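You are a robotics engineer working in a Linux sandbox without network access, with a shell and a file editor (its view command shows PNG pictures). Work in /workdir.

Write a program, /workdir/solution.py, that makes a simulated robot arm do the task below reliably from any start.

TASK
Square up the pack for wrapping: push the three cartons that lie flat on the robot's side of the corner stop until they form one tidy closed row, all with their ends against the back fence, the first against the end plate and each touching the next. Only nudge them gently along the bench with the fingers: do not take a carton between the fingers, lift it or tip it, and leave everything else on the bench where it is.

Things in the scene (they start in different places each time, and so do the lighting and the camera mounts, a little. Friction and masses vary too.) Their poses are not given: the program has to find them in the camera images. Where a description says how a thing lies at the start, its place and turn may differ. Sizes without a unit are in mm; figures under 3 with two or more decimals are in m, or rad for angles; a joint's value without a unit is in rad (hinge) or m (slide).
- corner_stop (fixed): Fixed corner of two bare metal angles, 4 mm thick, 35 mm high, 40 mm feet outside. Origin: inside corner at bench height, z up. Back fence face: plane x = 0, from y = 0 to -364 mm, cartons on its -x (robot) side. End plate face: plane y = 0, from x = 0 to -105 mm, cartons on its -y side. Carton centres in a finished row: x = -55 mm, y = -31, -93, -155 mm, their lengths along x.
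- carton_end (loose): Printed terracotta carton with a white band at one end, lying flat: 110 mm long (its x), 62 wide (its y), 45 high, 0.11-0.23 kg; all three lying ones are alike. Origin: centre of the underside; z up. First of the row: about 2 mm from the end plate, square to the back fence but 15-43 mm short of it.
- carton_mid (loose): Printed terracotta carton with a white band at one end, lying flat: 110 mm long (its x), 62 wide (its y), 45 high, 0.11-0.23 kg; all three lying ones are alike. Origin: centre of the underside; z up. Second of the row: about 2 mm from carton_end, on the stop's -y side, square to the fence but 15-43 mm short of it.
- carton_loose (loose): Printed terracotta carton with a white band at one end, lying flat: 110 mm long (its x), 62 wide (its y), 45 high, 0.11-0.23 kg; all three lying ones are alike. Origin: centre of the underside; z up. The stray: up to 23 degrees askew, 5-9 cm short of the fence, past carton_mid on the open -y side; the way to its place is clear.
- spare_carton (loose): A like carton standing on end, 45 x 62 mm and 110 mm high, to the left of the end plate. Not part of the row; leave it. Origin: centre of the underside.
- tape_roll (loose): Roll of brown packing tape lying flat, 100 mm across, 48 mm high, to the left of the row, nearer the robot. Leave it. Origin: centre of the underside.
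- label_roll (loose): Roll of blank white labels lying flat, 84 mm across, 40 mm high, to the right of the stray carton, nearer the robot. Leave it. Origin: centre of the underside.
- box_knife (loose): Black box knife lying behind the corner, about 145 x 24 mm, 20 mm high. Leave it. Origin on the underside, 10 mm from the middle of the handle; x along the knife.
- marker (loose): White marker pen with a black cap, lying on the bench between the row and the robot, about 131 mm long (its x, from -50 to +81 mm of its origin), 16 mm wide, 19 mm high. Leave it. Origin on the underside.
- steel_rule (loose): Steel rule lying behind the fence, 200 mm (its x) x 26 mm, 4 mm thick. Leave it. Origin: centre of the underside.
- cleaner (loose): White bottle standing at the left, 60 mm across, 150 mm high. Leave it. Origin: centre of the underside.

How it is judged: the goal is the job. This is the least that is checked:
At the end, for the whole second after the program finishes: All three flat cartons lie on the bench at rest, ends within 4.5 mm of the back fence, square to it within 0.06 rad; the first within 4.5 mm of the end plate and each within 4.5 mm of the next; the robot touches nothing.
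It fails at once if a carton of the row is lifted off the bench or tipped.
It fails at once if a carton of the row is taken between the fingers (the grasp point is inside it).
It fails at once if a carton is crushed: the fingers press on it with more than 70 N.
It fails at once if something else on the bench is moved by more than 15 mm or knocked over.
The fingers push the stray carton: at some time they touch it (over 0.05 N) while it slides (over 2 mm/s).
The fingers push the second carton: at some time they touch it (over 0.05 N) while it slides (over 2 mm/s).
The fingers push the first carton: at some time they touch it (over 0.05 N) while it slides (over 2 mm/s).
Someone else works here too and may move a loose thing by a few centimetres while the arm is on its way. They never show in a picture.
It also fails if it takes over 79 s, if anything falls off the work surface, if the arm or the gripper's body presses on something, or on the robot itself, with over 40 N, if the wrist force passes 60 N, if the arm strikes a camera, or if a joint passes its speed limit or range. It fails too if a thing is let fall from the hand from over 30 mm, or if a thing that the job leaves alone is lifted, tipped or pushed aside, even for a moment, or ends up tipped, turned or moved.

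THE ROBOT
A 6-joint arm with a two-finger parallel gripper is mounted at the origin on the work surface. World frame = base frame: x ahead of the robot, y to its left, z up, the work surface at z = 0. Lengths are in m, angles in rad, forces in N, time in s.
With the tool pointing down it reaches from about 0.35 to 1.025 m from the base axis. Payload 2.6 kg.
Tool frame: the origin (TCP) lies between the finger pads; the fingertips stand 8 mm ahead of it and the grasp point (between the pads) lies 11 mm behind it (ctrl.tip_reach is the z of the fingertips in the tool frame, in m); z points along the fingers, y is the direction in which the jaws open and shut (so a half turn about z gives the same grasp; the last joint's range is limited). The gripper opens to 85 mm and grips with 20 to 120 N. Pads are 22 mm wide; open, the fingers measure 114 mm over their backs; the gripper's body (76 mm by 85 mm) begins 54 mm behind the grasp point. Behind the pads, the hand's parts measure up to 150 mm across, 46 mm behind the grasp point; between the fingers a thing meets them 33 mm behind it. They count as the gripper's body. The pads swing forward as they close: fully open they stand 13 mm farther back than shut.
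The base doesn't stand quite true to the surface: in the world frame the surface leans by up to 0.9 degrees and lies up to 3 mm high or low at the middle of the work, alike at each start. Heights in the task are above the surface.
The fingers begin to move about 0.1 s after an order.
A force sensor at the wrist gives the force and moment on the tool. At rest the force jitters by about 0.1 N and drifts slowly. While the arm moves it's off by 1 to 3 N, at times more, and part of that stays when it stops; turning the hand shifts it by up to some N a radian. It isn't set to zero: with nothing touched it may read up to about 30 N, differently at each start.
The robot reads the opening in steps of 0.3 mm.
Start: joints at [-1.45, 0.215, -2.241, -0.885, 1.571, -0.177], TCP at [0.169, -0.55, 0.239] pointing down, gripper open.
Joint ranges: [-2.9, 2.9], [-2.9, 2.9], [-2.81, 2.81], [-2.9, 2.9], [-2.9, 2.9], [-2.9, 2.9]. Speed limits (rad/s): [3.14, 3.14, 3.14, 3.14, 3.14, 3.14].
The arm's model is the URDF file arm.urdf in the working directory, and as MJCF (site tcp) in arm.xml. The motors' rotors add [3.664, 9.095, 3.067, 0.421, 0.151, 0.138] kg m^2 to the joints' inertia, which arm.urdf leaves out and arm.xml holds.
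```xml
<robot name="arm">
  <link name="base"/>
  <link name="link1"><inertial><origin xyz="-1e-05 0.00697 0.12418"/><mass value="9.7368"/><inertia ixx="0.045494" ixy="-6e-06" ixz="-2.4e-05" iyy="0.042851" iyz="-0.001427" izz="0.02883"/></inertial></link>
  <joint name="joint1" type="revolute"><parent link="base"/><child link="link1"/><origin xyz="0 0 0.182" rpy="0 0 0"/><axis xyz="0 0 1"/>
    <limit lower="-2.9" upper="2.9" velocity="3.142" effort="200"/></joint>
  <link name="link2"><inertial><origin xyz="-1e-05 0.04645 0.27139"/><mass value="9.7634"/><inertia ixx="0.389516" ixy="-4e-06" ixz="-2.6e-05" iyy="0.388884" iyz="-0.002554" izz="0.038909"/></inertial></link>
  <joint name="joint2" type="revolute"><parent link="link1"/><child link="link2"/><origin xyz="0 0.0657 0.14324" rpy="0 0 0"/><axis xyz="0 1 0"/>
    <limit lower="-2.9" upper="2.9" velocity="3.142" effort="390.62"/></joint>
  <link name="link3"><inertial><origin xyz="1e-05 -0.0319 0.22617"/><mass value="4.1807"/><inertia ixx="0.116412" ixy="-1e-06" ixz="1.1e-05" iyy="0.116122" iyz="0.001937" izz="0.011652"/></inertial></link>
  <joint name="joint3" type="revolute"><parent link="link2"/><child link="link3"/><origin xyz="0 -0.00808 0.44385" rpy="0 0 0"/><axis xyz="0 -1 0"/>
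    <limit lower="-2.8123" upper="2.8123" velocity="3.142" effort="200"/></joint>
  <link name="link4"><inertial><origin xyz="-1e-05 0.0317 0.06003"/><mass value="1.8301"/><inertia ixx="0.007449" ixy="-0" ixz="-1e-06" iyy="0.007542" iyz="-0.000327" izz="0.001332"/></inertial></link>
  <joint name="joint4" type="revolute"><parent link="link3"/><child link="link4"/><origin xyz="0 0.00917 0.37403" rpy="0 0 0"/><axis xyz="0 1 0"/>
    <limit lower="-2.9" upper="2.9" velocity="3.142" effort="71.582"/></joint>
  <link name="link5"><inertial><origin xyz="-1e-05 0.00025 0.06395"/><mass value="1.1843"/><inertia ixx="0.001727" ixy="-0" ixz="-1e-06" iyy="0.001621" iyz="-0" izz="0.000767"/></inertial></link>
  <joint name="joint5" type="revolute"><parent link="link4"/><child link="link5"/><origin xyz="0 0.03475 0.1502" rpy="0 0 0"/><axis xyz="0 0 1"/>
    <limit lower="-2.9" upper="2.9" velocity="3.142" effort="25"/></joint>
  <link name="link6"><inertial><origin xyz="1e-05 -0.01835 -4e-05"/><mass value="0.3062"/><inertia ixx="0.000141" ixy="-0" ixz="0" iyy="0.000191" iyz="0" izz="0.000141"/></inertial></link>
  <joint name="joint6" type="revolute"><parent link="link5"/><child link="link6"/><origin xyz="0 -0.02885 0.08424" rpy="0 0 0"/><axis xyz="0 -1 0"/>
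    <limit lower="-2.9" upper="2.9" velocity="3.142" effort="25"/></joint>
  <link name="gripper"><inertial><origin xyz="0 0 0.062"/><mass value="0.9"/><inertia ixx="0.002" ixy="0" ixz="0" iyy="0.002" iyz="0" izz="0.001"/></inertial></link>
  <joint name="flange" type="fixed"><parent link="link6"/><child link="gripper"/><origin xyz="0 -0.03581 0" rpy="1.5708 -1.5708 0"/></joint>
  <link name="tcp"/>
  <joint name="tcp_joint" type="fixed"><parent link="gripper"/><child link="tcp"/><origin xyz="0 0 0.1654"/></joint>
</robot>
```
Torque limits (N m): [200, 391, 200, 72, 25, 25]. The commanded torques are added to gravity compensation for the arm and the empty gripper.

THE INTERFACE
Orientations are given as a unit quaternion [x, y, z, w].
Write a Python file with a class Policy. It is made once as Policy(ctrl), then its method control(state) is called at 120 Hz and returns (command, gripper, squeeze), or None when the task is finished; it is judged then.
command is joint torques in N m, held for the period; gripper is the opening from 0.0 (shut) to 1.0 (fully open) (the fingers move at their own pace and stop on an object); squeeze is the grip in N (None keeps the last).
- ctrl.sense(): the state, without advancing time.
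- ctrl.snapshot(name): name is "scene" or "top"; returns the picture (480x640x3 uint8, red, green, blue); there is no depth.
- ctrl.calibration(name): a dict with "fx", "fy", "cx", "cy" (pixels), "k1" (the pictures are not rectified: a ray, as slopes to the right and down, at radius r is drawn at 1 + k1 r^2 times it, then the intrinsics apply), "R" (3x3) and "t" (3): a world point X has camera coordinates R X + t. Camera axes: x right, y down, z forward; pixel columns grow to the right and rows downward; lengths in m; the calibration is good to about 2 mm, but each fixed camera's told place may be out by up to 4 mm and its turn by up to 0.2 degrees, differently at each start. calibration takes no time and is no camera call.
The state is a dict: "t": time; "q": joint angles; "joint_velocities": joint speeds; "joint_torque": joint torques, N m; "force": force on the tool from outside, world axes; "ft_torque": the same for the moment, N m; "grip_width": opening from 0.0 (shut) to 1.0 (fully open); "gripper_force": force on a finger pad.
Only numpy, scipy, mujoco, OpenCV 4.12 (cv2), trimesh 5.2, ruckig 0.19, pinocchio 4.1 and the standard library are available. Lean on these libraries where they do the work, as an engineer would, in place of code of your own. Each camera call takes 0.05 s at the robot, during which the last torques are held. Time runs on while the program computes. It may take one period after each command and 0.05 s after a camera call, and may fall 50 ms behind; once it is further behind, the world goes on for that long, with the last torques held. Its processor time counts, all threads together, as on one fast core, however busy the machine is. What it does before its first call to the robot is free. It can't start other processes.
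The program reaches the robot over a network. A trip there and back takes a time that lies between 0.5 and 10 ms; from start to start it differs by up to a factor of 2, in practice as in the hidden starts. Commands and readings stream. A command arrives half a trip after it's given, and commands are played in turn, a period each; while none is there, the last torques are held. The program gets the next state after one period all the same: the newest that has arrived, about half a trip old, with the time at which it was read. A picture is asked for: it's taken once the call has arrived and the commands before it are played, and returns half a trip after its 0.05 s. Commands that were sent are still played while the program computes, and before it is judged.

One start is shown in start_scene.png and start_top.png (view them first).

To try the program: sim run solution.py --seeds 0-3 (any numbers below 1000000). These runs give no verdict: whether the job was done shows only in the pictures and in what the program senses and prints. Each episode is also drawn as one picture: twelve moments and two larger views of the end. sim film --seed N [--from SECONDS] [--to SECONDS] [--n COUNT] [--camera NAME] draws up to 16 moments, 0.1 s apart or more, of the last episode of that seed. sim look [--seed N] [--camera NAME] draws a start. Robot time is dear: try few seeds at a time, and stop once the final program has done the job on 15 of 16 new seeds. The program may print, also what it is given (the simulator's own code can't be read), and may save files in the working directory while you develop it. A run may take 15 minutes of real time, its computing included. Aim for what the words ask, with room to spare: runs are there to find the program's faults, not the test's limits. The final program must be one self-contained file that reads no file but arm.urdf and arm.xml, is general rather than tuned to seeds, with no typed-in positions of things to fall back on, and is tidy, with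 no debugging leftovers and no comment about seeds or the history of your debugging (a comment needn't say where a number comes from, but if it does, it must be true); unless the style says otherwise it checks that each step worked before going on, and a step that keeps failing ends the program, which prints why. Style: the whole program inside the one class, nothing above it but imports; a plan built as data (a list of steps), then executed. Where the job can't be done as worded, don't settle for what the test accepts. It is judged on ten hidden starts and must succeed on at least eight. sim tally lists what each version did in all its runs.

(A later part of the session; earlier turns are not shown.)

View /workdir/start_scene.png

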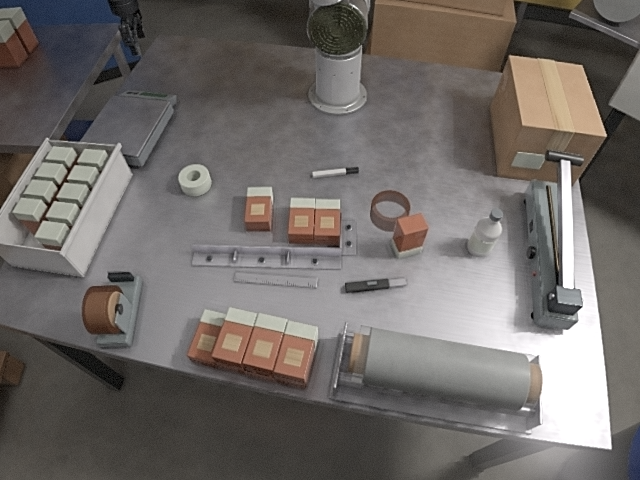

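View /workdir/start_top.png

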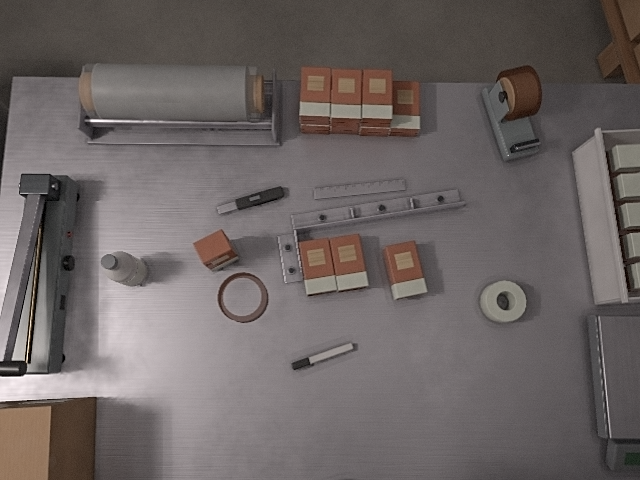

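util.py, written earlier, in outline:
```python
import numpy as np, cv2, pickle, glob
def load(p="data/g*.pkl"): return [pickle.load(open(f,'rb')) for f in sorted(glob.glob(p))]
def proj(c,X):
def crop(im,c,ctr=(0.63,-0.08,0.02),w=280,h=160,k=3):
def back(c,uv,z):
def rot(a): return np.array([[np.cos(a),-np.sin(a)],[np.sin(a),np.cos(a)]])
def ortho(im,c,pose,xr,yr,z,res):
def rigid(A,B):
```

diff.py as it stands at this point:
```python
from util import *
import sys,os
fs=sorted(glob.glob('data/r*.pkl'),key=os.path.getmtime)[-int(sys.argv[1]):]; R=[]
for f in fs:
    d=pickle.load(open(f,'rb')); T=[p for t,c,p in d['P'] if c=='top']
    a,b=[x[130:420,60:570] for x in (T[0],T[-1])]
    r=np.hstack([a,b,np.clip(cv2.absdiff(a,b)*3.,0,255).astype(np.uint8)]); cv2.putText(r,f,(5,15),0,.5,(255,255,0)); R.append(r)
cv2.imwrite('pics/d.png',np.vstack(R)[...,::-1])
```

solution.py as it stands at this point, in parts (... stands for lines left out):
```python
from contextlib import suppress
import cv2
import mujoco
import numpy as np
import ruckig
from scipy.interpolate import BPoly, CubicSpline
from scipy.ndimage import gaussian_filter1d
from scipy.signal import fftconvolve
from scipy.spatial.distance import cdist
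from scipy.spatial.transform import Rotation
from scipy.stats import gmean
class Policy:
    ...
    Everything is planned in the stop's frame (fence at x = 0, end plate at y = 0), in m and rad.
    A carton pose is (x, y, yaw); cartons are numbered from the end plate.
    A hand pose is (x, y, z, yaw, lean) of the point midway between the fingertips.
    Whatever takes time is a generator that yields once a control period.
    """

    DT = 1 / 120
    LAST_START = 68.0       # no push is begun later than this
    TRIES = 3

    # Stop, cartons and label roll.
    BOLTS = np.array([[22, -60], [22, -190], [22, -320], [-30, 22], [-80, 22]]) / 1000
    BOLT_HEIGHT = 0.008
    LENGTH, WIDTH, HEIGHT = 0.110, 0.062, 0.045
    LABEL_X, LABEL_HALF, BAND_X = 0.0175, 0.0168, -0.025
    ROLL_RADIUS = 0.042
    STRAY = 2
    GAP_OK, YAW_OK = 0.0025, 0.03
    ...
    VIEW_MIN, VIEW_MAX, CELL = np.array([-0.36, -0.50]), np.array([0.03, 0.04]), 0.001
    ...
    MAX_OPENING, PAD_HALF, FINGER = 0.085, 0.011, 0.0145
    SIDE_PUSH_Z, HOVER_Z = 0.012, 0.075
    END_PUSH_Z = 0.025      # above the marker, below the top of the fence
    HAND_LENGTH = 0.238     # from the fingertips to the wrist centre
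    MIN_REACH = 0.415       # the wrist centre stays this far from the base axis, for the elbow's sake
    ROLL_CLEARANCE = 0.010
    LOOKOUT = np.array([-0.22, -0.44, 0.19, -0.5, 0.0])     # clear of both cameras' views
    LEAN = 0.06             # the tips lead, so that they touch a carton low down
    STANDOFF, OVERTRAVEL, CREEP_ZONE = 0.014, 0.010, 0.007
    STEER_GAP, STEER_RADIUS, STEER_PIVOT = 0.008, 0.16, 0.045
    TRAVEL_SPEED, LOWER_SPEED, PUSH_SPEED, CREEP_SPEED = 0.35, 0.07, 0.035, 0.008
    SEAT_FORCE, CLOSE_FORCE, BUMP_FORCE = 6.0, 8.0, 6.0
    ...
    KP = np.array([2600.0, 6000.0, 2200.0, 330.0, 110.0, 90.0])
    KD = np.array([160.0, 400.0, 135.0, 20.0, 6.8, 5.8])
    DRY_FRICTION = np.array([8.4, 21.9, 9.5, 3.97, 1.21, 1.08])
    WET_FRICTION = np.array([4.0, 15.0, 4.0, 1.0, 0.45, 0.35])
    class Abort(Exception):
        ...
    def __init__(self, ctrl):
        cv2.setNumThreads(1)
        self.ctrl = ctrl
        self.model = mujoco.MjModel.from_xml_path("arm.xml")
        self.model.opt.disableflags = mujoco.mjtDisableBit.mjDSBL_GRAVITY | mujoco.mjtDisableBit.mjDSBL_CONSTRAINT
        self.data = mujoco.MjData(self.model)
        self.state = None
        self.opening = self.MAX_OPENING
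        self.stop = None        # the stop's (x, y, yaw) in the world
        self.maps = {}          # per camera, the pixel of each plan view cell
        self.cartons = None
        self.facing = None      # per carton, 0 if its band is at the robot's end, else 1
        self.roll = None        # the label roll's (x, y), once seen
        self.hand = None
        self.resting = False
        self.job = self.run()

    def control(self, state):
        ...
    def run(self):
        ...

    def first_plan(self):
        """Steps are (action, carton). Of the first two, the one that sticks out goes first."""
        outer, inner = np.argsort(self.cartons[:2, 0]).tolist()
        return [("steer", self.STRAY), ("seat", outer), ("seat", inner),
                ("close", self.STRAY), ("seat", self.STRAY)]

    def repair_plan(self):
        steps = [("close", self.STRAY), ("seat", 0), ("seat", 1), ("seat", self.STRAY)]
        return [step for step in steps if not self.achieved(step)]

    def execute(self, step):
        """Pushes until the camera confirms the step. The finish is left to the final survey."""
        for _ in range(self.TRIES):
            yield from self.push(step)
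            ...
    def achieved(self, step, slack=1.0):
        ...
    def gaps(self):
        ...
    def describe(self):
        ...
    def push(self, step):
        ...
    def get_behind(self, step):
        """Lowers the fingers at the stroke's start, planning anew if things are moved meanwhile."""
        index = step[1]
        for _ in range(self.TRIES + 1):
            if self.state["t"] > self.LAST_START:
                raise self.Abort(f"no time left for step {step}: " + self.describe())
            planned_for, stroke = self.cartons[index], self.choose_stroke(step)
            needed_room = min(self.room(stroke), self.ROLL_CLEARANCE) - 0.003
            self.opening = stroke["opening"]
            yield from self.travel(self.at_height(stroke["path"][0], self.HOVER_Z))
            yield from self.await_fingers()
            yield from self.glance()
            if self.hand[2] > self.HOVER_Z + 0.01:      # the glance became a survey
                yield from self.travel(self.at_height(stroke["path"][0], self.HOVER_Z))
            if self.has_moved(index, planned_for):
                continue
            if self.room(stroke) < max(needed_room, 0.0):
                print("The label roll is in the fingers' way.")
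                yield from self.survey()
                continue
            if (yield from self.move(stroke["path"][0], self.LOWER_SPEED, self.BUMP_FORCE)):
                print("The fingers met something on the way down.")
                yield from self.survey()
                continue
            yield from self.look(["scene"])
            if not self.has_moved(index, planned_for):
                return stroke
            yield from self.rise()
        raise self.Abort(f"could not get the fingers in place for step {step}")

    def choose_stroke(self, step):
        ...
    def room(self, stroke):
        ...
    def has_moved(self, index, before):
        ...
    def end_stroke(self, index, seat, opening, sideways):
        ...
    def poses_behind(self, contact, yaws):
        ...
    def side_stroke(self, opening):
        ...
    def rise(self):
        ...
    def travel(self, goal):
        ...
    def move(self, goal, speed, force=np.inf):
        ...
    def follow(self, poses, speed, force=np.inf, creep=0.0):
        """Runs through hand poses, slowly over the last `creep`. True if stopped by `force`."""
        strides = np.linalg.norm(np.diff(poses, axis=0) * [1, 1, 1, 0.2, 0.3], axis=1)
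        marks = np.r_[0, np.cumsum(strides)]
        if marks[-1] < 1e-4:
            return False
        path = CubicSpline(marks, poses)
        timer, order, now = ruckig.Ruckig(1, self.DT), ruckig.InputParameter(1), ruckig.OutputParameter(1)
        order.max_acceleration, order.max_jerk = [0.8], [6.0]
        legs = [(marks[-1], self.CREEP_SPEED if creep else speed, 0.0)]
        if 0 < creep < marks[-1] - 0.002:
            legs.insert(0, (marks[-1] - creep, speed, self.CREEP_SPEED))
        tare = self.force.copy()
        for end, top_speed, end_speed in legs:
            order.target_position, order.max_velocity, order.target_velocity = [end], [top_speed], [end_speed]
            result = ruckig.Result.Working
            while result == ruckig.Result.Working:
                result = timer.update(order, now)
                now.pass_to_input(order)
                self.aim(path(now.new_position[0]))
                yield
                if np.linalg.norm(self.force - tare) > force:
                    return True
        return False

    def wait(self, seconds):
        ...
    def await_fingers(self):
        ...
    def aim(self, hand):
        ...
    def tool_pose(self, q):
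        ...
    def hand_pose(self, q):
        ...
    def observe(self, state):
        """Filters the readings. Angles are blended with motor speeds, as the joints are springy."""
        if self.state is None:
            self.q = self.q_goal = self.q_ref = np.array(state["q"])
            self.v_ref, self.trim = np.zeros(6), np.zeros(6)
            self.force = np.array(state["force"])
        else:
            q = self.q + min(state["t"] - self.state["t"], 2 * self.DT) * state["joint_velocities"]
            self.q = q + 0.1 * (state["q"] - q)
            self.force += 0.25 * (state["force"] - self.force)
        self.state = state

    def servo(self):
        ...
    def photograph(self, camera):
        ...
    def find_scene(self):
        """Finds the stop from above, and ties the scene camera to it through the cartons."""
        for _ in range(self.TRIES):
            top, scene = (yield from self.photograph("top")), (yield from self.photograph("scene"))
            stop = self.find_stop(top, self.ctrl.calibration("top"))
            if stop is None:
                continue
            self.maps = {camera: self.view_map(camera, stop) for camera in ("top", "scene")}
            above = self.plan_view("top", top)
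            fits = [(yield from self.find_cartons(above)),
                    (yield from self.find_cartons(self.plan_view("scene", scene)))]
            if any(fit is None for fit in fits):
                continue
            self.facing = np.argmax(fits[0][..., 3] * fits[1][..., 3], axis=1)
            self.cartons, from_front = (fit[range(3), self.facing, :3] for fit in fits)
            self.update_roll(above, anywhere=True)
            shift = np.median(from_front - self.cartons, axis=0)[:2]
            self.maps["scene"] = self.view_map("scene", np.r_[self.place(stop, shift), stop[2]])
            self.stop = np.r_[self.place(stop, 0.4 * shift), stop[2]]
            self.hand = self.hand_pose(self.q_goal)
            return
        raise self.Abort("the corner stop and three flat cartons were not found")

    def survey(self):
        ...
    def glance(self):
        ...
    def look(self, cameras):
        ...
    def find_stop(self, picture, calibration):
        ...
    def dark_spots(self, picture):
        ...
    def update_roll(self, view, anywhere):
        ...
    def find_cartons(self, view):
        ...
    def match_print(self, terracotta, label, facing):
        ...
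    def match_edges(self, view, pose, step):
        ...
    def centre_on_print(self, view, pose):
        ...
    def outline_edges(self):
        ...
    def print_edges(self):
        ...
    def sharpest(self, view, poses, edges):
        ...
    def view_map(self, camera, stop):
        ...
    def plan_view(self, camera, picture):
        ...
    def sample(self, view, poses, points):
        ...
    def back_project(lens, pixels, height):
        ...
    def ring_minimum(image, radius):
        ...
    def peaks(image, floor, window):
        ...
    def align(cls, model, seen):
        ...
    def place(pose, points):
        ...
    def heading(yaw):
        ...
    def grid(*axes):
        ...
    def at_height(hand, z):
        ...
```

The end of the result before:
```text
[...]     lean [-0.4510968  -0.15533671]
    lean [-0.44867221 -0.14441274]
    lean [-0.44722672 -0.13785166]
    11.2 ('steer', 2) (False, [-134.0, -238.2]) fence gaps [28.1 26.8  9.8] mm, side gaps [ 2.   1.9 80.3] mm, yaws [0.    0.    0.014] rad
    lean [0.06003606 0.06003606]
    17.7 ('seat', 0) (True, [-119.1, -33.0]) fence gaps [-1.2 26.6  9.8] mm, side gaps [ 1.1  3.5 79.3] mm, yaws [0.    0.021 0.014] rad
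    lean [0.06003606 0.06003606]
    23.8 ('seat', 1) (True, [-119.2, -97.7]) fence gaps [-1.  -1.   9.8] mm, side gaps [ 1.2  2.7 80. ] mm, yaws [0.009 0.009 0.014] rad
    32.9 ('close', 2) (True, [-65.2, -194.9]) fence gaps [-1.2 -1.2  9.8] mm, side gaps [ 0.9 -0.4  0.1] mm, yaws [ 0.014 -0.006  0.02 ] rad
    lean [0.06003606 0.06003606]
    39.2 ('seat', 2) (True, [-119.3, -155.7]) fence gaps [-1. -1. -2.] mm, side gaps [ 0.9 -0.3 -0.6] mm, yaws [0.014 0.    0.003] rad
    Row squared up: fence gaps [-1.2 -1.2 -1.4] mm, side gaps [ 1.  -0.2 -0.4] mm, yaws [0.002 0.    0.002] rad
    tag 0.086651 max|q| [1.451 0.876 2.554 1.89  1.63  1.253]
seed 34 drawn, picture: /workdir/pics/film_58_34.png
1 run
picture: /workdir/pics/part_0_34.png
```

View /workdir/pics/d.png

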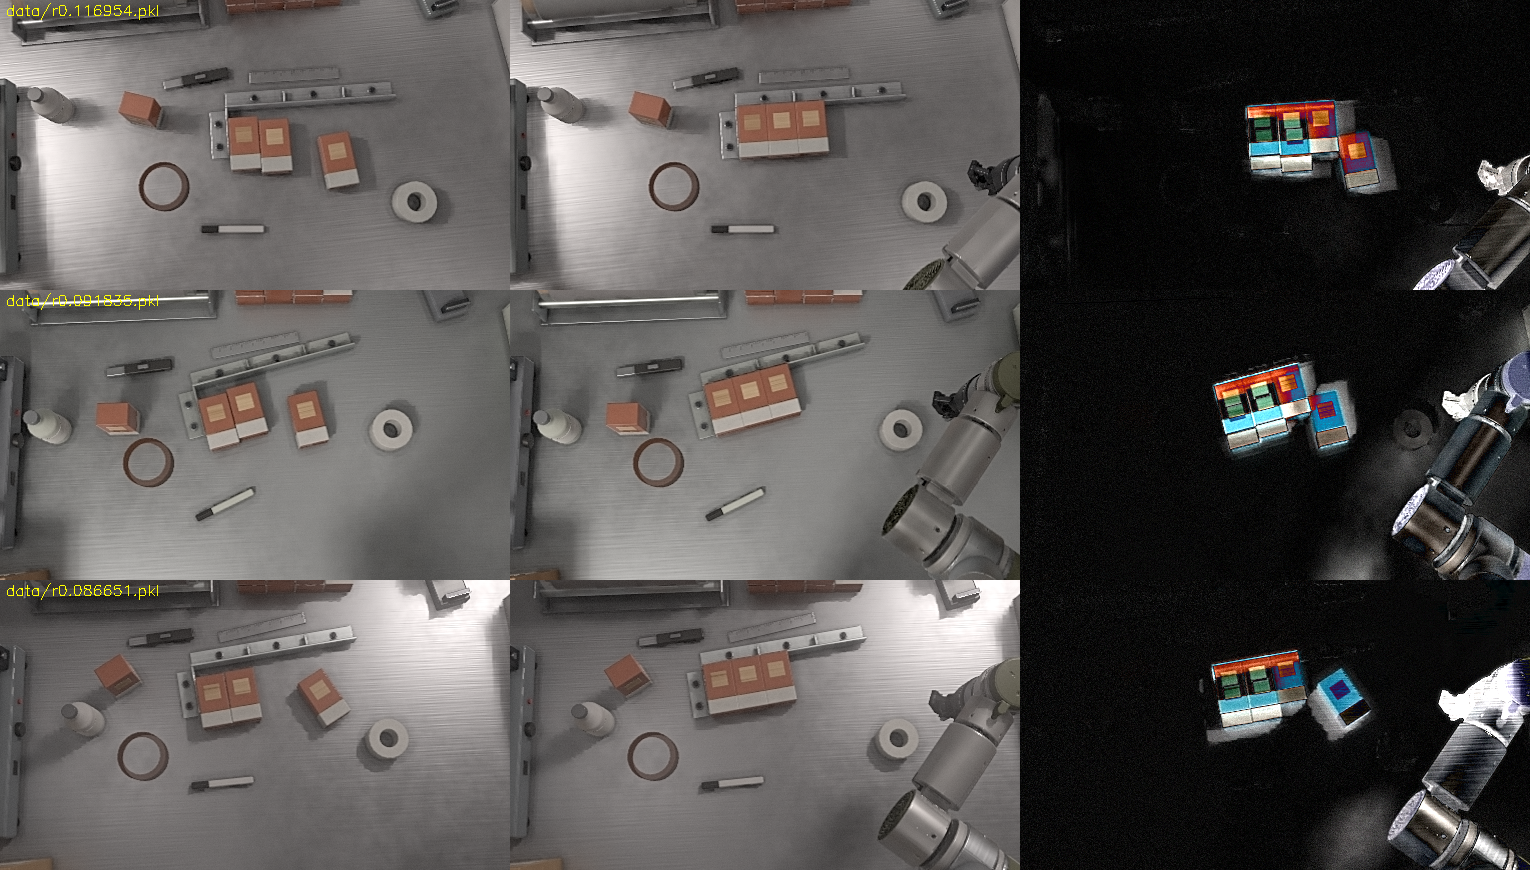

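```bash
cd /workdir; python - <<'E'
s=open('solution.py').read()
def rep(a,b):
    global s
    assert s.count(a)==1,(s.count(a),a); s=s.replace(a,b)
rep("LAST_START = 68.0","LAST_START = 63.0")
rep('''        self.state = None
''','''        self.state = None
        self.q = self.force = None          # filtered readings
        self.q_goal = self.q_ref = None     # joint goal for this period and for the last
        self.v_ref, self.trim = np.zeros(6), np.zeros(6)
''')
rep('''            self.v_ref, self.trim = np.zeros(6), np.zeros(6)
            self.force''','''            self.force''')
rep('''            self.stop = np.r_[self.place(stop, 0.4''','''            # Each camera's calibration is a little off, so the arm goes by a blend of the two.
            self.stop = np.r_[self.place(stop, 0.4''')
rep('''            yield from self.travel(self.at_height(stroke["path"][0], self.HOVER_Z))
            yield from self.await_fingers()
            yield from self.glance()
            if self.hand[2] > self.HOVER_Z + 0.01:      # the glance became a survey
                yield from self.travel(self.at_height(stroke["path"][0], self.HOVER_Z))
''','''            hover = self.at_height(stroke["path"][0], self.HOVER_Z)
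            yield from self.travel(hover)
            yield from self.await_fingers()
            yield from self.glance()
            yield from self.travel(hover)       # comes back if the glance became a survey
''')
rep('''    def repair_plan(self):
''','''    def repair_plan(self):
        """The steps whose result does not hold at present."""
''')
open('solution.py','w').write(s)
E
sed -n 1,345p solution.py; awk 'length>120' solution.py; sim run solution.py --seeds 1000-1007
```

```text
from contextlib import suppress

import cv2
import mujoco
import numpy as np
import ruckig
from scipy.interpolate import BPoly, CubicSpline
from scipy.ndimage import gaussian_filter1d
from scipy.signal import fftconvolve
from scipy.spatial.distance import cdist
from scipy.spatial.transform import Rotation
from scipy.stats import gmean


class Policy:
    """Squares three cartons into a corner stop by pushing with the sides of two fingertips.

    Everything is planned in the stop's frame (fence at x = 0, end plate at y = 0), in m and rad.
    A carton pose is (x, y, yaw); cartons are numbered from the end plate.
    A hand pose is (x, y, z, yaw, lean) of the point midway between the fingertips.
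    Whatever takes time is a generator that yields once a control period.
    """

    DT = 1 / 120
    LAST_START = 63.0       # no push is begun later than this
    TRIES = 3

    # Stop, cartons and label roll.
    BOLTS = np.array([[22, -60], [22, -190], [22, -320], [-30, 22], [-80, 22]]) / 1000
    BOLT_HEIGHT = 0.008
    LENGTH, WIDTH, HEIGHT = 0.110, 0.062, 0.045
    LABEL_X, LABEL_HALF, BAND_X = 0.0175, 0.0168, -0.025
    ROLL_RADIUS = 0.042
    STRAY = 2
    GAP_OK, YAW_OK = 0.0025, 0.03

    # Plan views: the area they cover and the size of a cell.
    VIEW_MIN, VIEW_MAX, CELL = np.array([-0.36, -0.50]), np.array([0.03, 0.04]), 0.001

    # Hand and pushing.
    MAX_OPENING, PAD_HALF, FINGER = 0.085, 0.011, 0.0145
    SIDE_PUSH_Z, HOVER_Z = 0.012, 0.075
    END_PUSH_Z = 0.025      # above the marker, below the top of the fence
    HAND_LENGTH = 0.238     # from the fingertips to the wrist centre
    MIN_REACH = 0.415       # the wrist centre stays this far from the base axis, for the elbow's sake
    ROLL_CLEARANCE = 0.010
    LOOKOUT = np.array([-0.22, -0.44, 0.19, -0.5, 0.0])     # clear of both cameras' views
    LEAN = 0.06             # the tips lead, so that they touch a carton low down
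    STANDOFF, OVERTRAVEL, CREEP_ZONE = 0.014, 0.010, 0.007
    STEER_GAP, STEER_RADIUS, STEER_PIVOT = 0.008, 0.16, 0.045
    TRAVEL_SPEED, LOWER_SPEED, PUSH_SPEED, CREEP_SPEED = 0.35, 0.07, 0.035, 0.008
    SEAT_FORCE, CLOSE_FORCE, BUMP_FORCE = 6.0, 8.0, 6.0

    # Joint servo.
    KP = np.array([2600.0, 6000.0, 2200.0, 330.0, 110.0, 90.0])
    KD = np.array([160.0, 400.0, 135.0, 20.0, 6.8, 5.8])
    DRY_FRICTION = np.array([8.4, 21.9, 9.5, 3.97, 1.21, 1.08])
    WET_FRICTION = np.array([4.0, 15.0, 4.0, 1.0, 0.45, 0.35])

    class Abort(Exception):
        """The job can't go on; the message says why."""

    def __init__(self, ctrl):
        cv2.setNumThreads(1)
        self.ctrl = ctrl
        self.model = mujoco.MjModel.from_xml_path("arm.xml")
        self.model.opt.disableflags = mujoco.mjtDisableBit.mjDSBL_GRAVITY | mujoco.mjtDisableBit.mjDSBL_CONSTRAINT
        self.data = mujoco.MjData(self.model)
        self.state = None
        self.q = self.force = None          # filtered readings
        self.q_goal = self.q_ref = None     # joint goal for this period and for the last
        self.v_ref, self.trim = np.zeros(6), np.zeros(6)
        self.opening = self.MAX_OPENING
        self.stop = None        # the stop's (x, y, yaw) in the world
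        self.maps = {}          # per camera, the pixel of each plan view cell
        self.cartons = None
        self.facing = None      # per carton, 0 if its band is at the robot's end, else 1
        self.roll = None        # the label roll's (x, y), once seen
        self.hand = None
        self.resting = False
        self.job = self.run()

    def control(self, state):
        self.observe(state)
        try:
            next(self.job)
        except StopIteration:
            return None
        return self.servo(), self.opening / self.MAX_OPENING, 20.0

    # ---------------------------------------------------------------- plan

    def run(self):
        try:
            yield from self.find_scene()
            plan = self.first_plan()
            for _ in range(self.TRIES):
                for step in plan:
                    yield from self.execute(step)
                yield from self.survey()
                plan = self.repair_plan()
                if not plan:
                    print("Row squared up:", self.describe())
                    return
            raise self.Abort("the row keeps coming apart: " + self.describe())
        except self.Abort as reason:
            print("Giving up:", reason)
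            if self.hand is not None:
                with suppress(self.Abort):
                    yield from self.rise()

    def first_plan(self):
        """Steps are (action, carton). Of the first two, the one that sticks out goes first."""
        outer, inner = np.argsort(self.cartons[:2, 0]).tolist()
        return [("steer", self.STRAY), ("seat", outer), ("seat", inner),
                ("close", self.STRAY), ("seat", self.STRAY)]

    def repair_plan(self):
        """The steps whose result does not hold at present."""
        steps = [("close", self.STRAY), ("seat", 0), ("seat", 1), ("seat", self.STRAY)]
        return [step for step in steps if not self.achieved(step)]

    def execute(self, step):
        """Pushes until the camera confirms the step. The finish is left to the final survey."""
        for _ in range(self.TRIES):
            yield from self.push(step)
            yield from self.glance()
            if self.achieved(step, slack=2.0):
                return
            print(f"Step {step} fell short:", self.describe())
        raise self.Abort(f"step {step} failed {self.TRIES} times")

    def achieved(self, step, slack=1.0):
        action, index = step
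        fence_gaps, side_gaps, yaws = self.gaps()
        if action == "close":
            return side_gaps.max() < slack * self.GAP_OK and abs(yaws).max() < slack * self.YAW_OK
        return fence_gaps[index] < slack * (self.GAP_OK if action == "seat" else 2 * self.STEER_GAP)

    def gaps(self):
        """Each carton's gap to the fence, gap to the plate or its neighbour, and yaw."""
        x, y, yaws = self.cartons.T
        return -x - self.LENGTH / 2, -np.diff(y, prepend=self.WIDTH / 2) - self.WIDTH, yaws

    def describe(self):
        fence_gaps, side_gaps, yaws = self.gaps()
        return (f"fence gaps {np.round(1000 * fence_gaps, 1)} mm, "
                f"side gaps {np.round(1000 * side_gaps, 1)} mm, yaws {np.round(yaws, 3)} rad")

    # ---------------------------------------------------------------- pushing

    def push(self, step):
        stroke = yield from self.get_behind(step)
        yield from self.follow(stroke["path"], self.PUSH_SPEED, stroke["force"], stroke["creep"])
        yield from self.move(self.hand - 0.008 * np.r_[stroke["direction"], 0, 0, 0], self.LOWER_SPEED)
        yield from self.rise()

    def get_behind(self, step):
        """Lowers the fingers at the stroke's start, planning anew if things are moved meanwhile."""
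        index = step[1]
        for _ in range(self.TRIES + 1):
            if self.state["t"] > self.LAST_START:
                raise self.Abort(f"no time left for step {step}: " + self.describe())
            planned_for, stroke = self.cartons[index], self.choose_stroke(step)
            needed_room = min(self.room(stroke), self.ROLL_CLEARANCE) - 0.003
            self.opening = stroke["opening"]
            hover = self.at_height(stroke["path"][0], self.HOVER_Z)
            yield from self.travel(hover)
            yield from self.await_fingers()
            yield from self.glance()
            yield from self.travel(hover)       # comes back if the glance became a survey
            if self.has_moved(index, planned_for):
                continue
            if self.room(stroke) < max(needed_room, 0.0):
                print("The label roll is in the fingers' way.")
                yield from self.survey()
                continue
            if (yield from self.move(stroke["path"][0], self.LOWER_SPEED, self.BUMP_FORCE)):
                print("The fingers met something on the way down.")
                yield from self.survey()
                continue
            yield from self.look(["scene"])
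            if not self.has_moved(index, planned_for):
                return stroke
            yield from self.rise()
        raise self.Abort(f"could not get the fingers in place for step {step}")

    def choose_stroke(self, step):
        """The stroke with the widest finger stance that passes the label roll, else the roomiest."""
        action, index = step
        if action == "close":
            strokes = [self.side_stroke(opening) for opening in (0.050, 0.025)]
        else:
            stances = [(0.018, 0.0)] if action == "seat" else [(0.030, 0.0), (0.018, 0.005), (0.008, 0.008)]
            strokes = [self.end_stroke(index, action == "seat", *stance) for stance in stances]
        return max(strokes, key=lambda stroke: min(self.room(stroke), self.ROLL_CLEARANCE))

    def room(self, stroke):
        """The least distance between the fingers and the label roll during a stroke."""
        if self.roll is None:
            return np.inf
        path = stroke["path"]
        from_hand = self.place([0, 0, -path[:, 3]], self.roll - path[:, :2])
        outside = np.maximum(abs(from_hand) - [self.PAD_HALF, stroke["opening"] / 2 + self.FINGER], 0)
        return np.linalg.norm(outside, axis=1).min() - self.ROLL_RADIUS

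    def has_moved(self, index, before):
        moved = np.any(abs(self.cartons[index] - before) > [0.004, 0.004, 0.07])
        if moved:
            print(f"Carton {index} has moved by {np.round(self.cartons[index] - before, 3)}.")
        return moved

    def end_stroke(self, index, seat, opening, sideways):
        """A push on a carton's end: along an arc until it is square, then straight at the fence.

        A pushed carton follows like a cart whose axle is STEER_PIVOT ahead of its centre.
        Unless it is to be seated, it is left short of the fence, free to slide along it.
        """
        x, y, yaw = self.cartons[index]
        pivot = np.array([x, y]) + self.STEER_PIVOT * self.heading(yaw)
        gap = max(self.STEER_PIVOT - self.LENGTH / 2 - pivot[0], 0.0)
        length = gap + (self.OVERTRAVEL if seat else -self.STEER_GAP)
        arc = max(min(abs(yaw) * self.STEER_RADIUS, gap - self.STEER_GAP), 0.02)
        along = np.linspace(-self.STANDOFF, length, 80)
        spacing = along[1] - along[0]
        if abs(yaw) < 2 * self.YAW_OK:
            pivot, yaw = np.array([x + self.STEER_PIVOT, y]), 0.0
        progress = gaussian_filter1d(np.clip(along / arc, 0, 1), 0.003 / spacing, mode="nearest")
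        yaws = yaw * (1 - progress)
        ahead = self.heading(yaws)
        track = pivot - (self.STANDOFF + spacing) * ahead[0] + spacing * np.cumsum(ahead, axis=0)
        lane = self.cartons[index - 1, 1] - self.WIDTH if index else -self.WIDTH / 2
        track[:, 1] -= progress * np.clip(track[-1, 1] - lane, 0, 0.2 * arc)
        contact = self.place([*track.T, yaws], [-self.STEER_PIVOT - self.LENGTH / 2, sideways])
        return {"path": self.poses_behind(contact, yaws), "direction": ahead[-1], "opening": opening,
                "force": self.SEAT_FORCE, "creep": self.CREEP_ZONE + (self.OVERTRAVEL if seat else 0.0)}

    def poses_behind(self, contact, yaws):
        """Hand poses that touch a carton's end at the contact points.

        Near the base the hand leans over the carton, pivoting on its top edge, to keep MIN_REACH.
        """
        ahead = self.heading(yaws)
        upright = self.place(self.stop, contact - self.PAD_HALF * ahead)
        forward, aside = self.place([0, 0, -yaws - self.stop[2]], upright).T
        spare = forward - np.sqrt(np.maximum(self.MIN_REACH ** 2 - aside ** 2, 0))
        up_the_pad = np.where(spare < 0, self.HEIGHT - self.END_PUSH_Z, 0.0)
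        lean = np.arcsin(np.clip(spare / (self.HAND_LENGTH - up_the_pad), -0.5, self.LEAN))
        lean = gaussian_filter1d(lean, 2, mode="nearest")
        back, z = self.place([0, self.END_PUSH_Z + up_the_pad, lean],
                             np.c_[np.full_like(lean, -self.PAD_HALF), -up_the_pad]).T
        return np.c_[contact + back[:, None] * ahead, z, yaws, lean]

    def side_stroke(self, opening):
        """A push with spread fingers on the stray's side, which closes the row on the end plate."""
        x, y, yaw = self.cartons[self.STRAY]
        side = y - self.WIDTH / 2 * np.cos(yaw) - self.LENGTH / 2 * abs(np.sin(yaw))
        path = [[x, face - self.PAD_HALF, self.SIDE_PUSH_Z, -np.pi / 2, -self.LEAN]
                for face in np.linspace(side - self.STANDOFF, self.OVERTRAVEL - 3 * self.WIDTH, 20)]
        return {"path": np.array(path), "direction": [0, 1], "opening": opening,
                "force": self.CLOSE_FORCE, "creep": self.CREEP_ZONE + self.OVERTRAVEL}

    # ---------------------------------------------------------------- motion

    def rise(self):
        if self.hand[2] < self.HOVER_Z:
            yield from self.move(self.at_height(self.hand, self.HOVER_Z), 2 * self.LOWER_SPEED)

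    def travel(self, goal):
        """Swings round the base, keeping near the higher end's level for most of the way."""
        over = self.at_height((self.hand + goal) / 2, max(self.hand[2], goal[2]))
        poses = BPoly(np.array([self.hand, over, goal])[:, None], [0, 1])(np.linspace(0, 1, 30))
        base = self.place([0, 0, -self.stop[2]], -self.stop[:2])
        wrists = poses[:, :2] - self.HAND_LENGTH * np.sin(poses[:, 4:]) * self.heading(poses[:, 3]) - base
        reach = np.linalg.norm(wrists, axis=1, keepdims=True)
        poses[:, :2] += wrists * (np.linspace(reach[0], reach[-1], len(poses)) / reach - 1)
        if (yield from self.follow(poses, self.TRAVEL_SPEED, 4 * self.BUMP_FORCE)):
            raise self.Abort("the hand ran into something on its way")

    def move(self, goal, speed, force=np.inf):
        return (yield from self.follow(np.array([self.hand, goal]), speed, force))

    def follow(self, poses, speed, force=np.inf, creep=0.0):
        """Runs through hand poses, slowly over the last `creep`. True if stopped by `force`."""
        strides = np.linalg.norm(np.diff(poses, axis=0) * [1, 1, 1, 0.2, 0.3], axis=1)
        marks = np.r_[0, np.cumsum(strides)]
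        if marks[-1] < 1e-4:
            return False
        path = CubicSpline(marks, poses)
        timer, order, now = ruckig.Ruckig(1, self.DT), ruckig.InputParameter(1), ruckig.OutputParameter(1)
        order.max_acceleration, order.max_jerk = [0.8], [6.0]
        legs = [(marks[-1], self.CREEP_SPEED if creep else speed, 0.0)]
        if 0 < creep < marks[-1] - 0.002:
            legs.insert(0, (marks[-1] - creep, speed, self.CREEP_SPEED))
        tare = self.force.copy()
        for end, top_speed, end_speed in legs:
            order.target_position, order.max_velocity, order.target_velocity = [end], [top_speed], [end_speed]
            result = ruckig.Result.Working
            while result == ruckig.Result.Working:
                result = timer.update(order, now)
                now.pass_to_input(order)
                self.aim(path(now.new_position[0]))
                yield
                if np.linalg.norm(self.force - tare) > force:
                    return True
        return False

    def wait(self, seconds):
        for _ in range(round(seconds / self.DT)):
            yield

    def await_fingers(self):
        for _ in self.wait(2.0):
            if abs(self.state["grip_width"] * self.MAX_OPENING - self.opening) < 0.003:
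                return
            yield
        raise self.Abort("the fingers do not reach the ordered opening")

    def aim(self, hand):
        """Sets the joint goal for a hand pose near the last one."""
        turn = Rotation.from_euler("ZYX", [self.stop[2] + hand[3], -hand[4], np.pi]).as_matrix()
        tcp = np.r_[self.place(self.stop, hand[:2]), hand[2]] - self.ctrl.tip_reach * turn[:, 2]
        q, jacobian = self.q_goal, np.zeros((6, 6))
        for _ in range(2):
            position, rotation = self.tool_pose(q)
            mujoco.mj_jacSite(self.model, self.data, jacobian[:3], jacobian[3:], 0)
            error = np.r_[tcp - position, Rotation.from_matrix(turn @ rotation.T).as_rotvec()]
            q = q + np.linalg.solve(jacobian, error)
        if np.any(abs(q) > self.model.jnt_range[:, 1] - 0.02):
            raise self.Abort(f"hand pose {np.round(hand, 3)} is out of the joints' range")
        self.hand, self.q_goal = hand, q

    def tool_pose(self, q):
        self.data.qpos[:] = q
        mujoco.mj_kinematics(self.model, self.data)
        mujoco.mj_comPos(self.model, self.data)
        return self.data.site_xpos[0].copy(), self.data.site_xmat[0].reshape(3, 3).copy()

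    def hand_pose(self, q):
        position, rotation = self.tool_pose(q)
        tips = position + self.ctrl.tip_reach * rotation[:, 2]
        yaw, pitch, _ = Rotation.from_matrix(rotation).as_euler("ZYX")
        flat = self.place([0, 0, -self.stop[2]], tips[:2] - self.stop[:2])
        return np.r_[flat, tips[2], yaw - self.stop[2], -pitch]

seed 1000: ran (39.69 s, 0.06 s of it while the program computed)
  peaks (forces smoothed over 0.04 s; joint_speed as a share of its limit): {'wrist_N': 8.77, 'joint_speed': 0.52}
  printed:
    Row squared up: fence gaps [-3.1 -2.5 -2.4] mm, side gaps [-0.1 -0.4  0.1] mm, yaws [0.007 0.    0.   ] rad
seed 1001: ran (42.33 s, 0.05 s of it while the program computed)
  peaks (forces smoothed over 0.04 s; joint_speed as a share of its limit): {'wrist_N': 8.69, 'joint_speed': 0.54}
  printed:
    Row squared up: fence gaps [-0.8 -0.7 -0.7] mm, side gaps [ 0.4 -0.4  0.2] mm, yaws [-0.004 -0.006 -0.003] rad
seed 1002: ran (40.53 s, 0.06 s of it while the program computed)
  peaks (forces smoothed over 0.04 s; joint_speed as a share of its limit): {'wrist_N': 8.59, 'joint_speed': 0.54}
  printed:
    Row squared up: fence gaps [-2.1 -2.  -1.9] mm, side gaps [-0.9  0.7 -0.1] mm, yaws [-0.009  0.006  0.006] rad
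seed 1003: ran (39.85 s, 0.06 s of it while the program computed)
  peaks (forces smoothed over 0.04 s; joint_speed as a share of its limit): {'wrist_N': 8.54, 'joint_speed': 0.53}
  printed:
    Row squared up: fence gaps [-1. -1. -1.] mm, side gaps [-2.1  0.3 -0. ] mm, yaws [-0.002  0.006  0.   ] rad
seed 1004: ran (41.28 s, 0.06 s of it while the program computed)
  peaks (forces smoothed over 0.04 s; joint_speed as a share of its limit): {'wrist_N': 8.4, 'joint_speed': 0.53}
  printed:
    Row squared up: fence gaps [-1.2 -1.2 -1.4] mm, side gaps [ 0.2 -0.1  0.1] mm, yaws [-0.001 -0.004 -0.003] rad
seed 1005: ran (40.72 s, 0.05 s of it while the program computed)
  peaks (forces smoothed over 0.04 s; joint_speed as a share of its limit): {'wrist_N': 8.88, 'joint_speed': 0.54}
  printed:
    Row squared up: fence gaps [-2.3 -2.1 -1.9] mm, side gaps [-0.6 -0.5  0.1] mm, yaws [-0.004  0.005  0.002] rad
seed 1006: ran (42.08 s, 0.06 s of it while the program computed)
  peaks (forces smoothed over 0.04 s; joint_speed as a share of its limit): {'wrist_N': 9.0, 'joint_speed': 0.52}
  printed:
    Row squared up: fence gaps [-0.3 -0.8 -0.9] mm, side gaps [-0.4  0.1  0.1] mm, yaws [0.002 0.    0.012] rad
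seed 1007: ran (40.64 s, 0.05 s of it while the program computed)
  peaks (forces smoothed over 0.04 s; joint_speed as a share of its limit): {'wrist_N': 8.72, 'joint_speed': 0.52}
  printed:
    Row squared up: fence gaps [-1.8 -1.5 -1.8] mm, side gaps [-2.3 -0.1 -0.2] mm, yaws [-0.001  0.011  0.006] rad
seed 1000 drawn, picture: /workdir/pics/film_66_1000.png
seed 1001 drawn, picture: /workdir/pics/film_66_1001.png
seed 1002 drawn, picture: /workdir/pics/film_66_1002.png
seed 1003 drawn, picture: /workdir/pics/film_66_1003.png
seed 1004 drawn, picture: /workdir/pics/film_66_1004.png
seed 1005 drawn, picture: /workdir/pics/film_66_1005.png
seed 1006 drawn, picture: /workdir/pics/film_66_1006.png
seed 1007 drawn, picture: /workdir/pics/film_66_1007.png
8 run
```

```bash
cd /workdir; sim run solution.py --seeds 1008-1015 | grep -v drawn; for s in $(seq 1000 1015); do sim look --seed $s --camera top; done | tail -2; sim tally
```

```text
seed 1008: ran (37.95 s, 0.07 s of it while the program computed)
  peaks (forces smoothed over 0.04 s; joint_speed as a share of its limit): {'wrist_N': 8.59, 'joint_speed': 0.53}
  printed:
    Row squared up: fence gaps [-0.8 -0.5 -0.4] mm, side gaps [ 1.8 -0.6  0.2] mm, yaws [-0.006 -0.005 -0.005] rad
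seed 1009: ran (43.83 s, 0.07 s of it while the program computed)
  peaks (forces smoothed over 0.04 s; joint_speed as a share of its limit): {'wrist_N': 9.26, 'joint_speed': 0.53}
  printed:
    Row squared up: fence gaps [-0.2 -0.1 -0.7] mm, side gaps [-0.7 -0.3  0.5] mm, yaws [0.007 0.    0.001] rad
seed 1010: ran (40.48 s, 0.06 s of it while the program computed)
  peaks (forces smoothed over 0.04 s; joint_speed as a share of its limit): {'wrist_N': 8.56, 'joint_speed': 0.53}
  printed:
    Row squared up: fence gaps [-0.5 -1.  -1.4] mm, side gaps [ 0.8 -0.5  0. ] mm, yaws [ 0.001 -0.002 -0.003] rad
seed 1011: ran (37.84 s, 0.07 s of it while the program computed)
  peaks (forces smoothed over 0.04 s; joint_speed as a share of its limit): {'wrist_N': 8.42, 'joint_speed': 0.52}
  printed:
    Row squared up: fence gaps [-0.7 -0.3 -0.5] mm, side gaps [ 1.4  0.1 -0.1] mm, yaws [-0.006 -0.001  0.001] rad
seed 1012: ran (38.41 s, 0.06 s of it while the program computed)
  peaks (forces smoothed over 0.04 s; joint_speed as a share of its limit): {'wrist_N': 8.5, 'joint_speed': 0.54}
  printed:
    Row squared up: fence gaps [-0.2 -0.2 -0.2] mm, side gaps [1.2 0.1 0. ] mm, yaws [-0.005  0.001  0.001] rad
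seed 1013: ran (39.23 s, 0.05 s of it while the program computed)
  peaks (forces smoothed over 0.04 s; joint_speed as a share of its limit): {'wrist_N': 8.5, 'joint_speed': 0.54}
  printed:
    Row squared up: fence gaps [-2.  -2.1 -1.8] mm, side gaps [-0.9  0.1 -0. ] mm, yaws [0.007 0.006 0.   ] rad
seed 1014: ran (40.23 s)
  peaks (forces smoothed over 0.04 s; joint_speed as a share of its limit): {'wrist_N': 8.65, 'joint_speed': 0.54}
  printed:
    Row squared up: fence gaps [-2.1 -1.8 -2. ] mm, side gaps [0.7 0.  0.3] mm, yaws [-0.002 -0.002  0.001] rad
seed 1015: ran (40.48 s)
  peaks (forces smoothed over 0.04 s; joint_speed as a share of its limit): {'wrist_N': 9.08, 'joint_speed': 0.51}
  printed:
    Row squared up: fence gaps [-0.3 -0.6 -0.7] mm, side gaps [ 0.4 -0.   0.2] mm, yaws [-0.001  0.006  0.004] rad
8 run
picture: /workdir/pics/look_15.png
picture: /workdir/pics/look_16.png
version 1, grab.py: 12 runs, on seeds 0-11; peak wrist force 1 N, highest fall 0 mm, largest shift of a thing to be left alone 0 mm
version 2, ident.py: 1 runs, on seeds 0; peak wrist force 2 N, highest fall 0 mm, largest shift of a thing to be left alone 0 mm
version 3, dbg.py: 1 runs, on seeds 0; peak wrist force 11 N, highest fall 0 mm, largest shift of a thing to be left alone 0 mm
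version 4, dbg.py: 5 runs, on seeds 1-5; peak wrist force 27 N, highest fall 0 mm, largest shift of a thing to be left alone 0 mm
version 5, grab.py: 36 runs, on seeds 12-47; peak wrist force 1 N, highest fall 0 mm, largest shift of a thing to be left alone 0 mm
version 6, dbg1.py: 2 runs, on seeds 1-2; peak wrist force 9 N, highest fall 0 mm, largest shift of a thing to be left alone 0 mm
version 7, dbg2.py: 1 runs, on seeds 34; peak wrist force 9 N, highest fall 0 mm, largest shift of a thing to be left alone 0 mm
version 8, solution.py as it stands: 16 runs, on seeds 1000-1015; peak wrist force 9 N, highest fall 0 mm, largest shift of a thing to be left alone 0 mm
```

```bash
cd /workdir; python - <<'E'
from util import *
T=[]
for k,s in enumerate(range(1000,1016)):
    a=cv2.resize(cv2.imread(f'pics/look_{k+1}.png'),(600,450)); b=cv2.imread(glob.glob(f'pics/film_*_{s}.png')[0])[675:,:600]
    t=np.hstack([x[140:380,170:500] for x in (a,b)]); cv2.putText(t,str(s),(5,15),0,.5,(0,255,255)); T.append(t)
T+=[T[0]*0]*2
cv2.imwrite('pics/d.png',np.vstack([np.hstack(T[i:i+3]) for i in range(0,18,3)]))
E
```

View /workdir/pics/d.png

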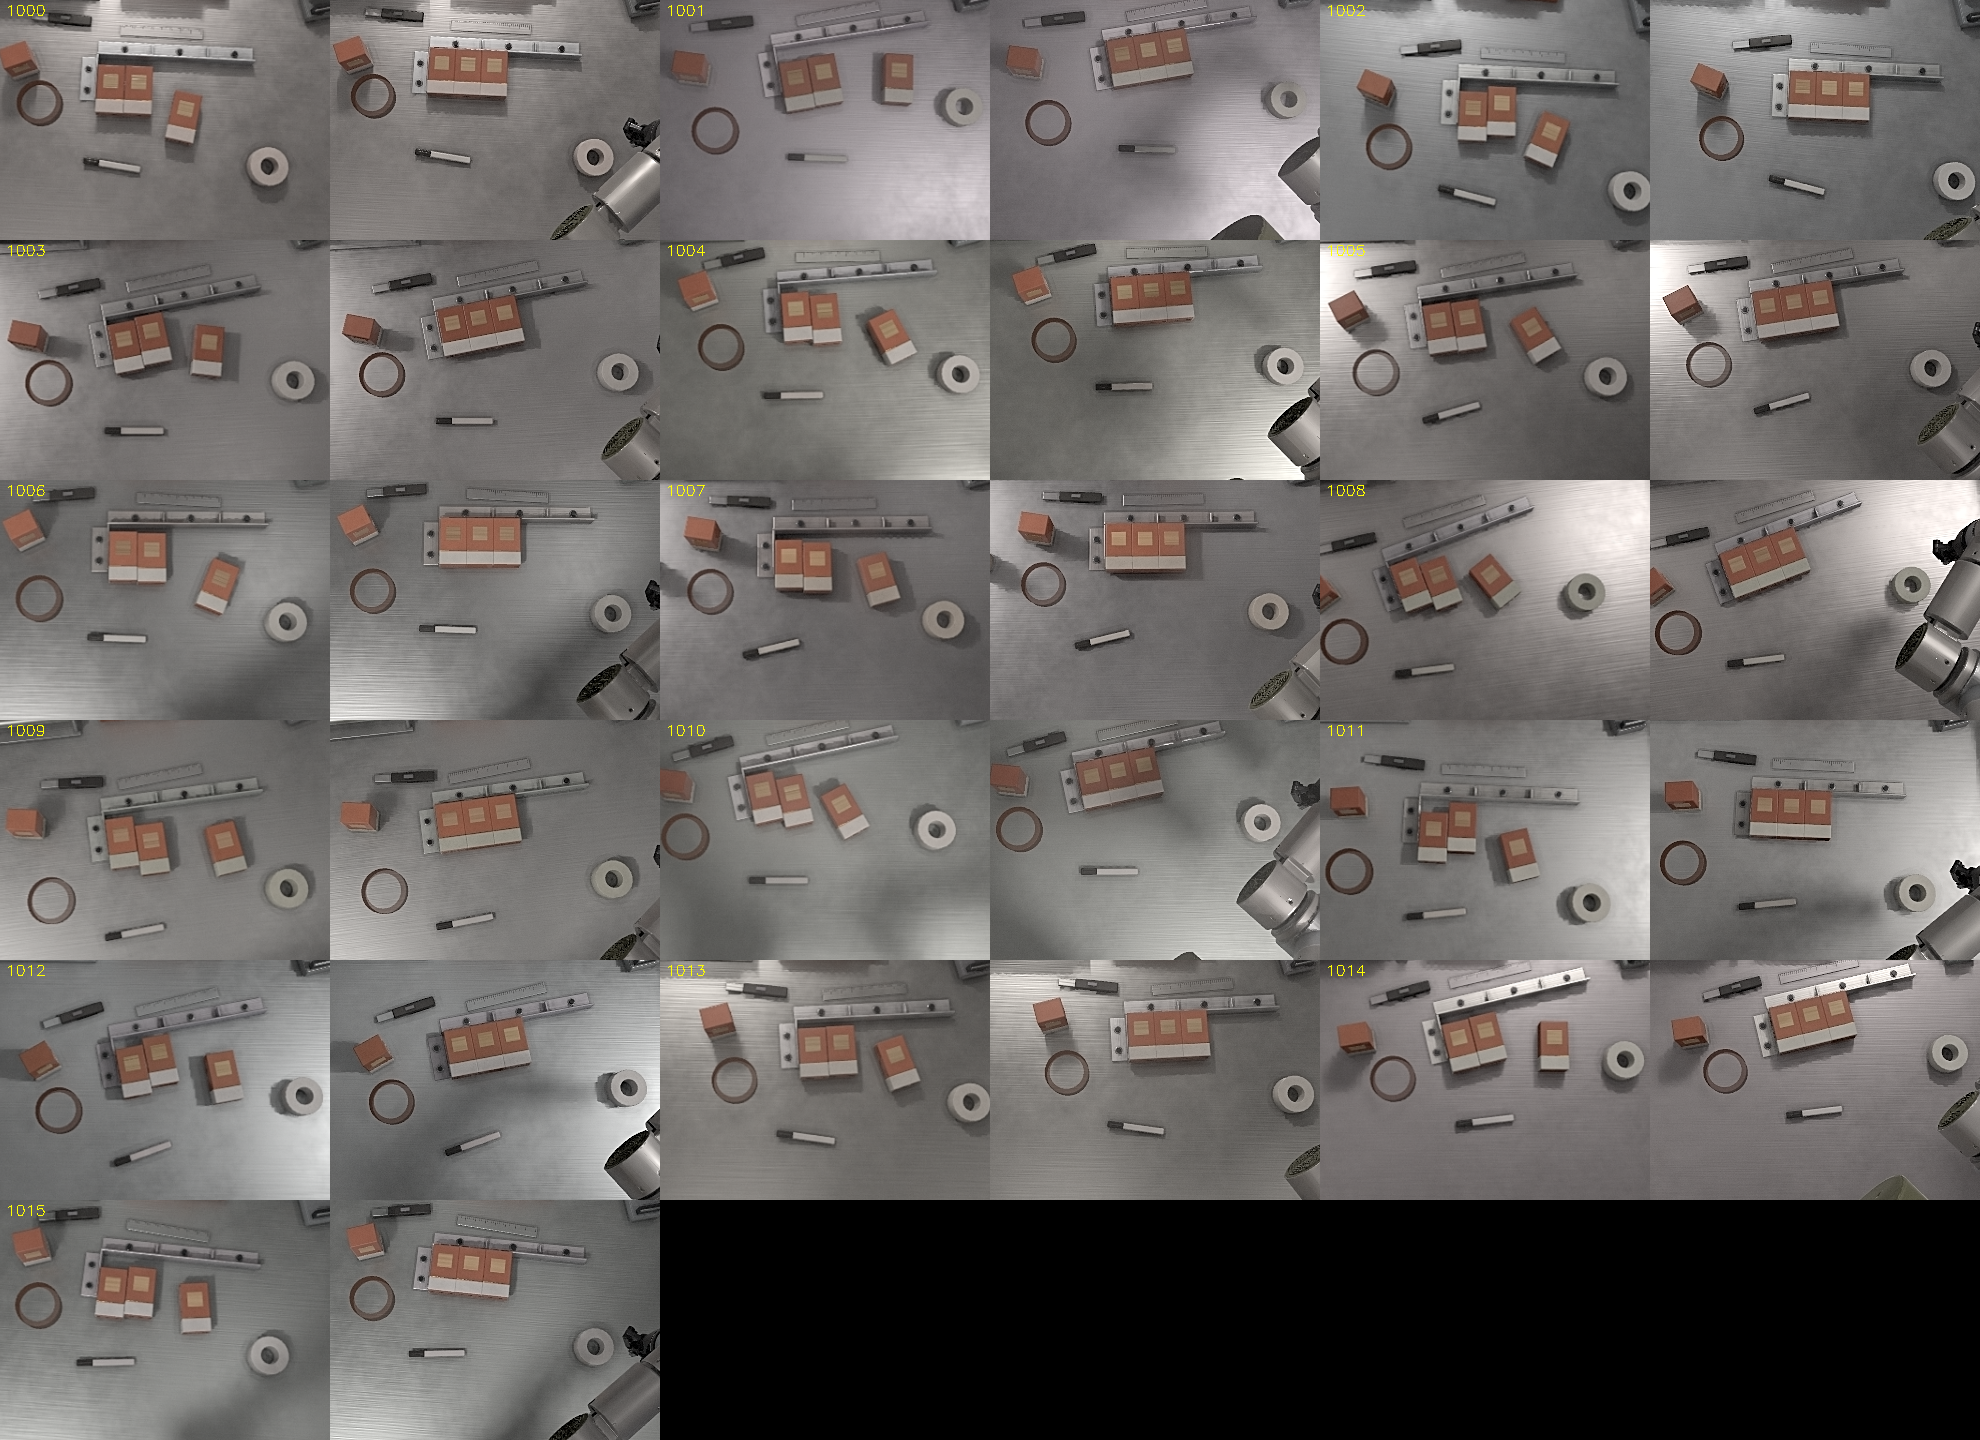

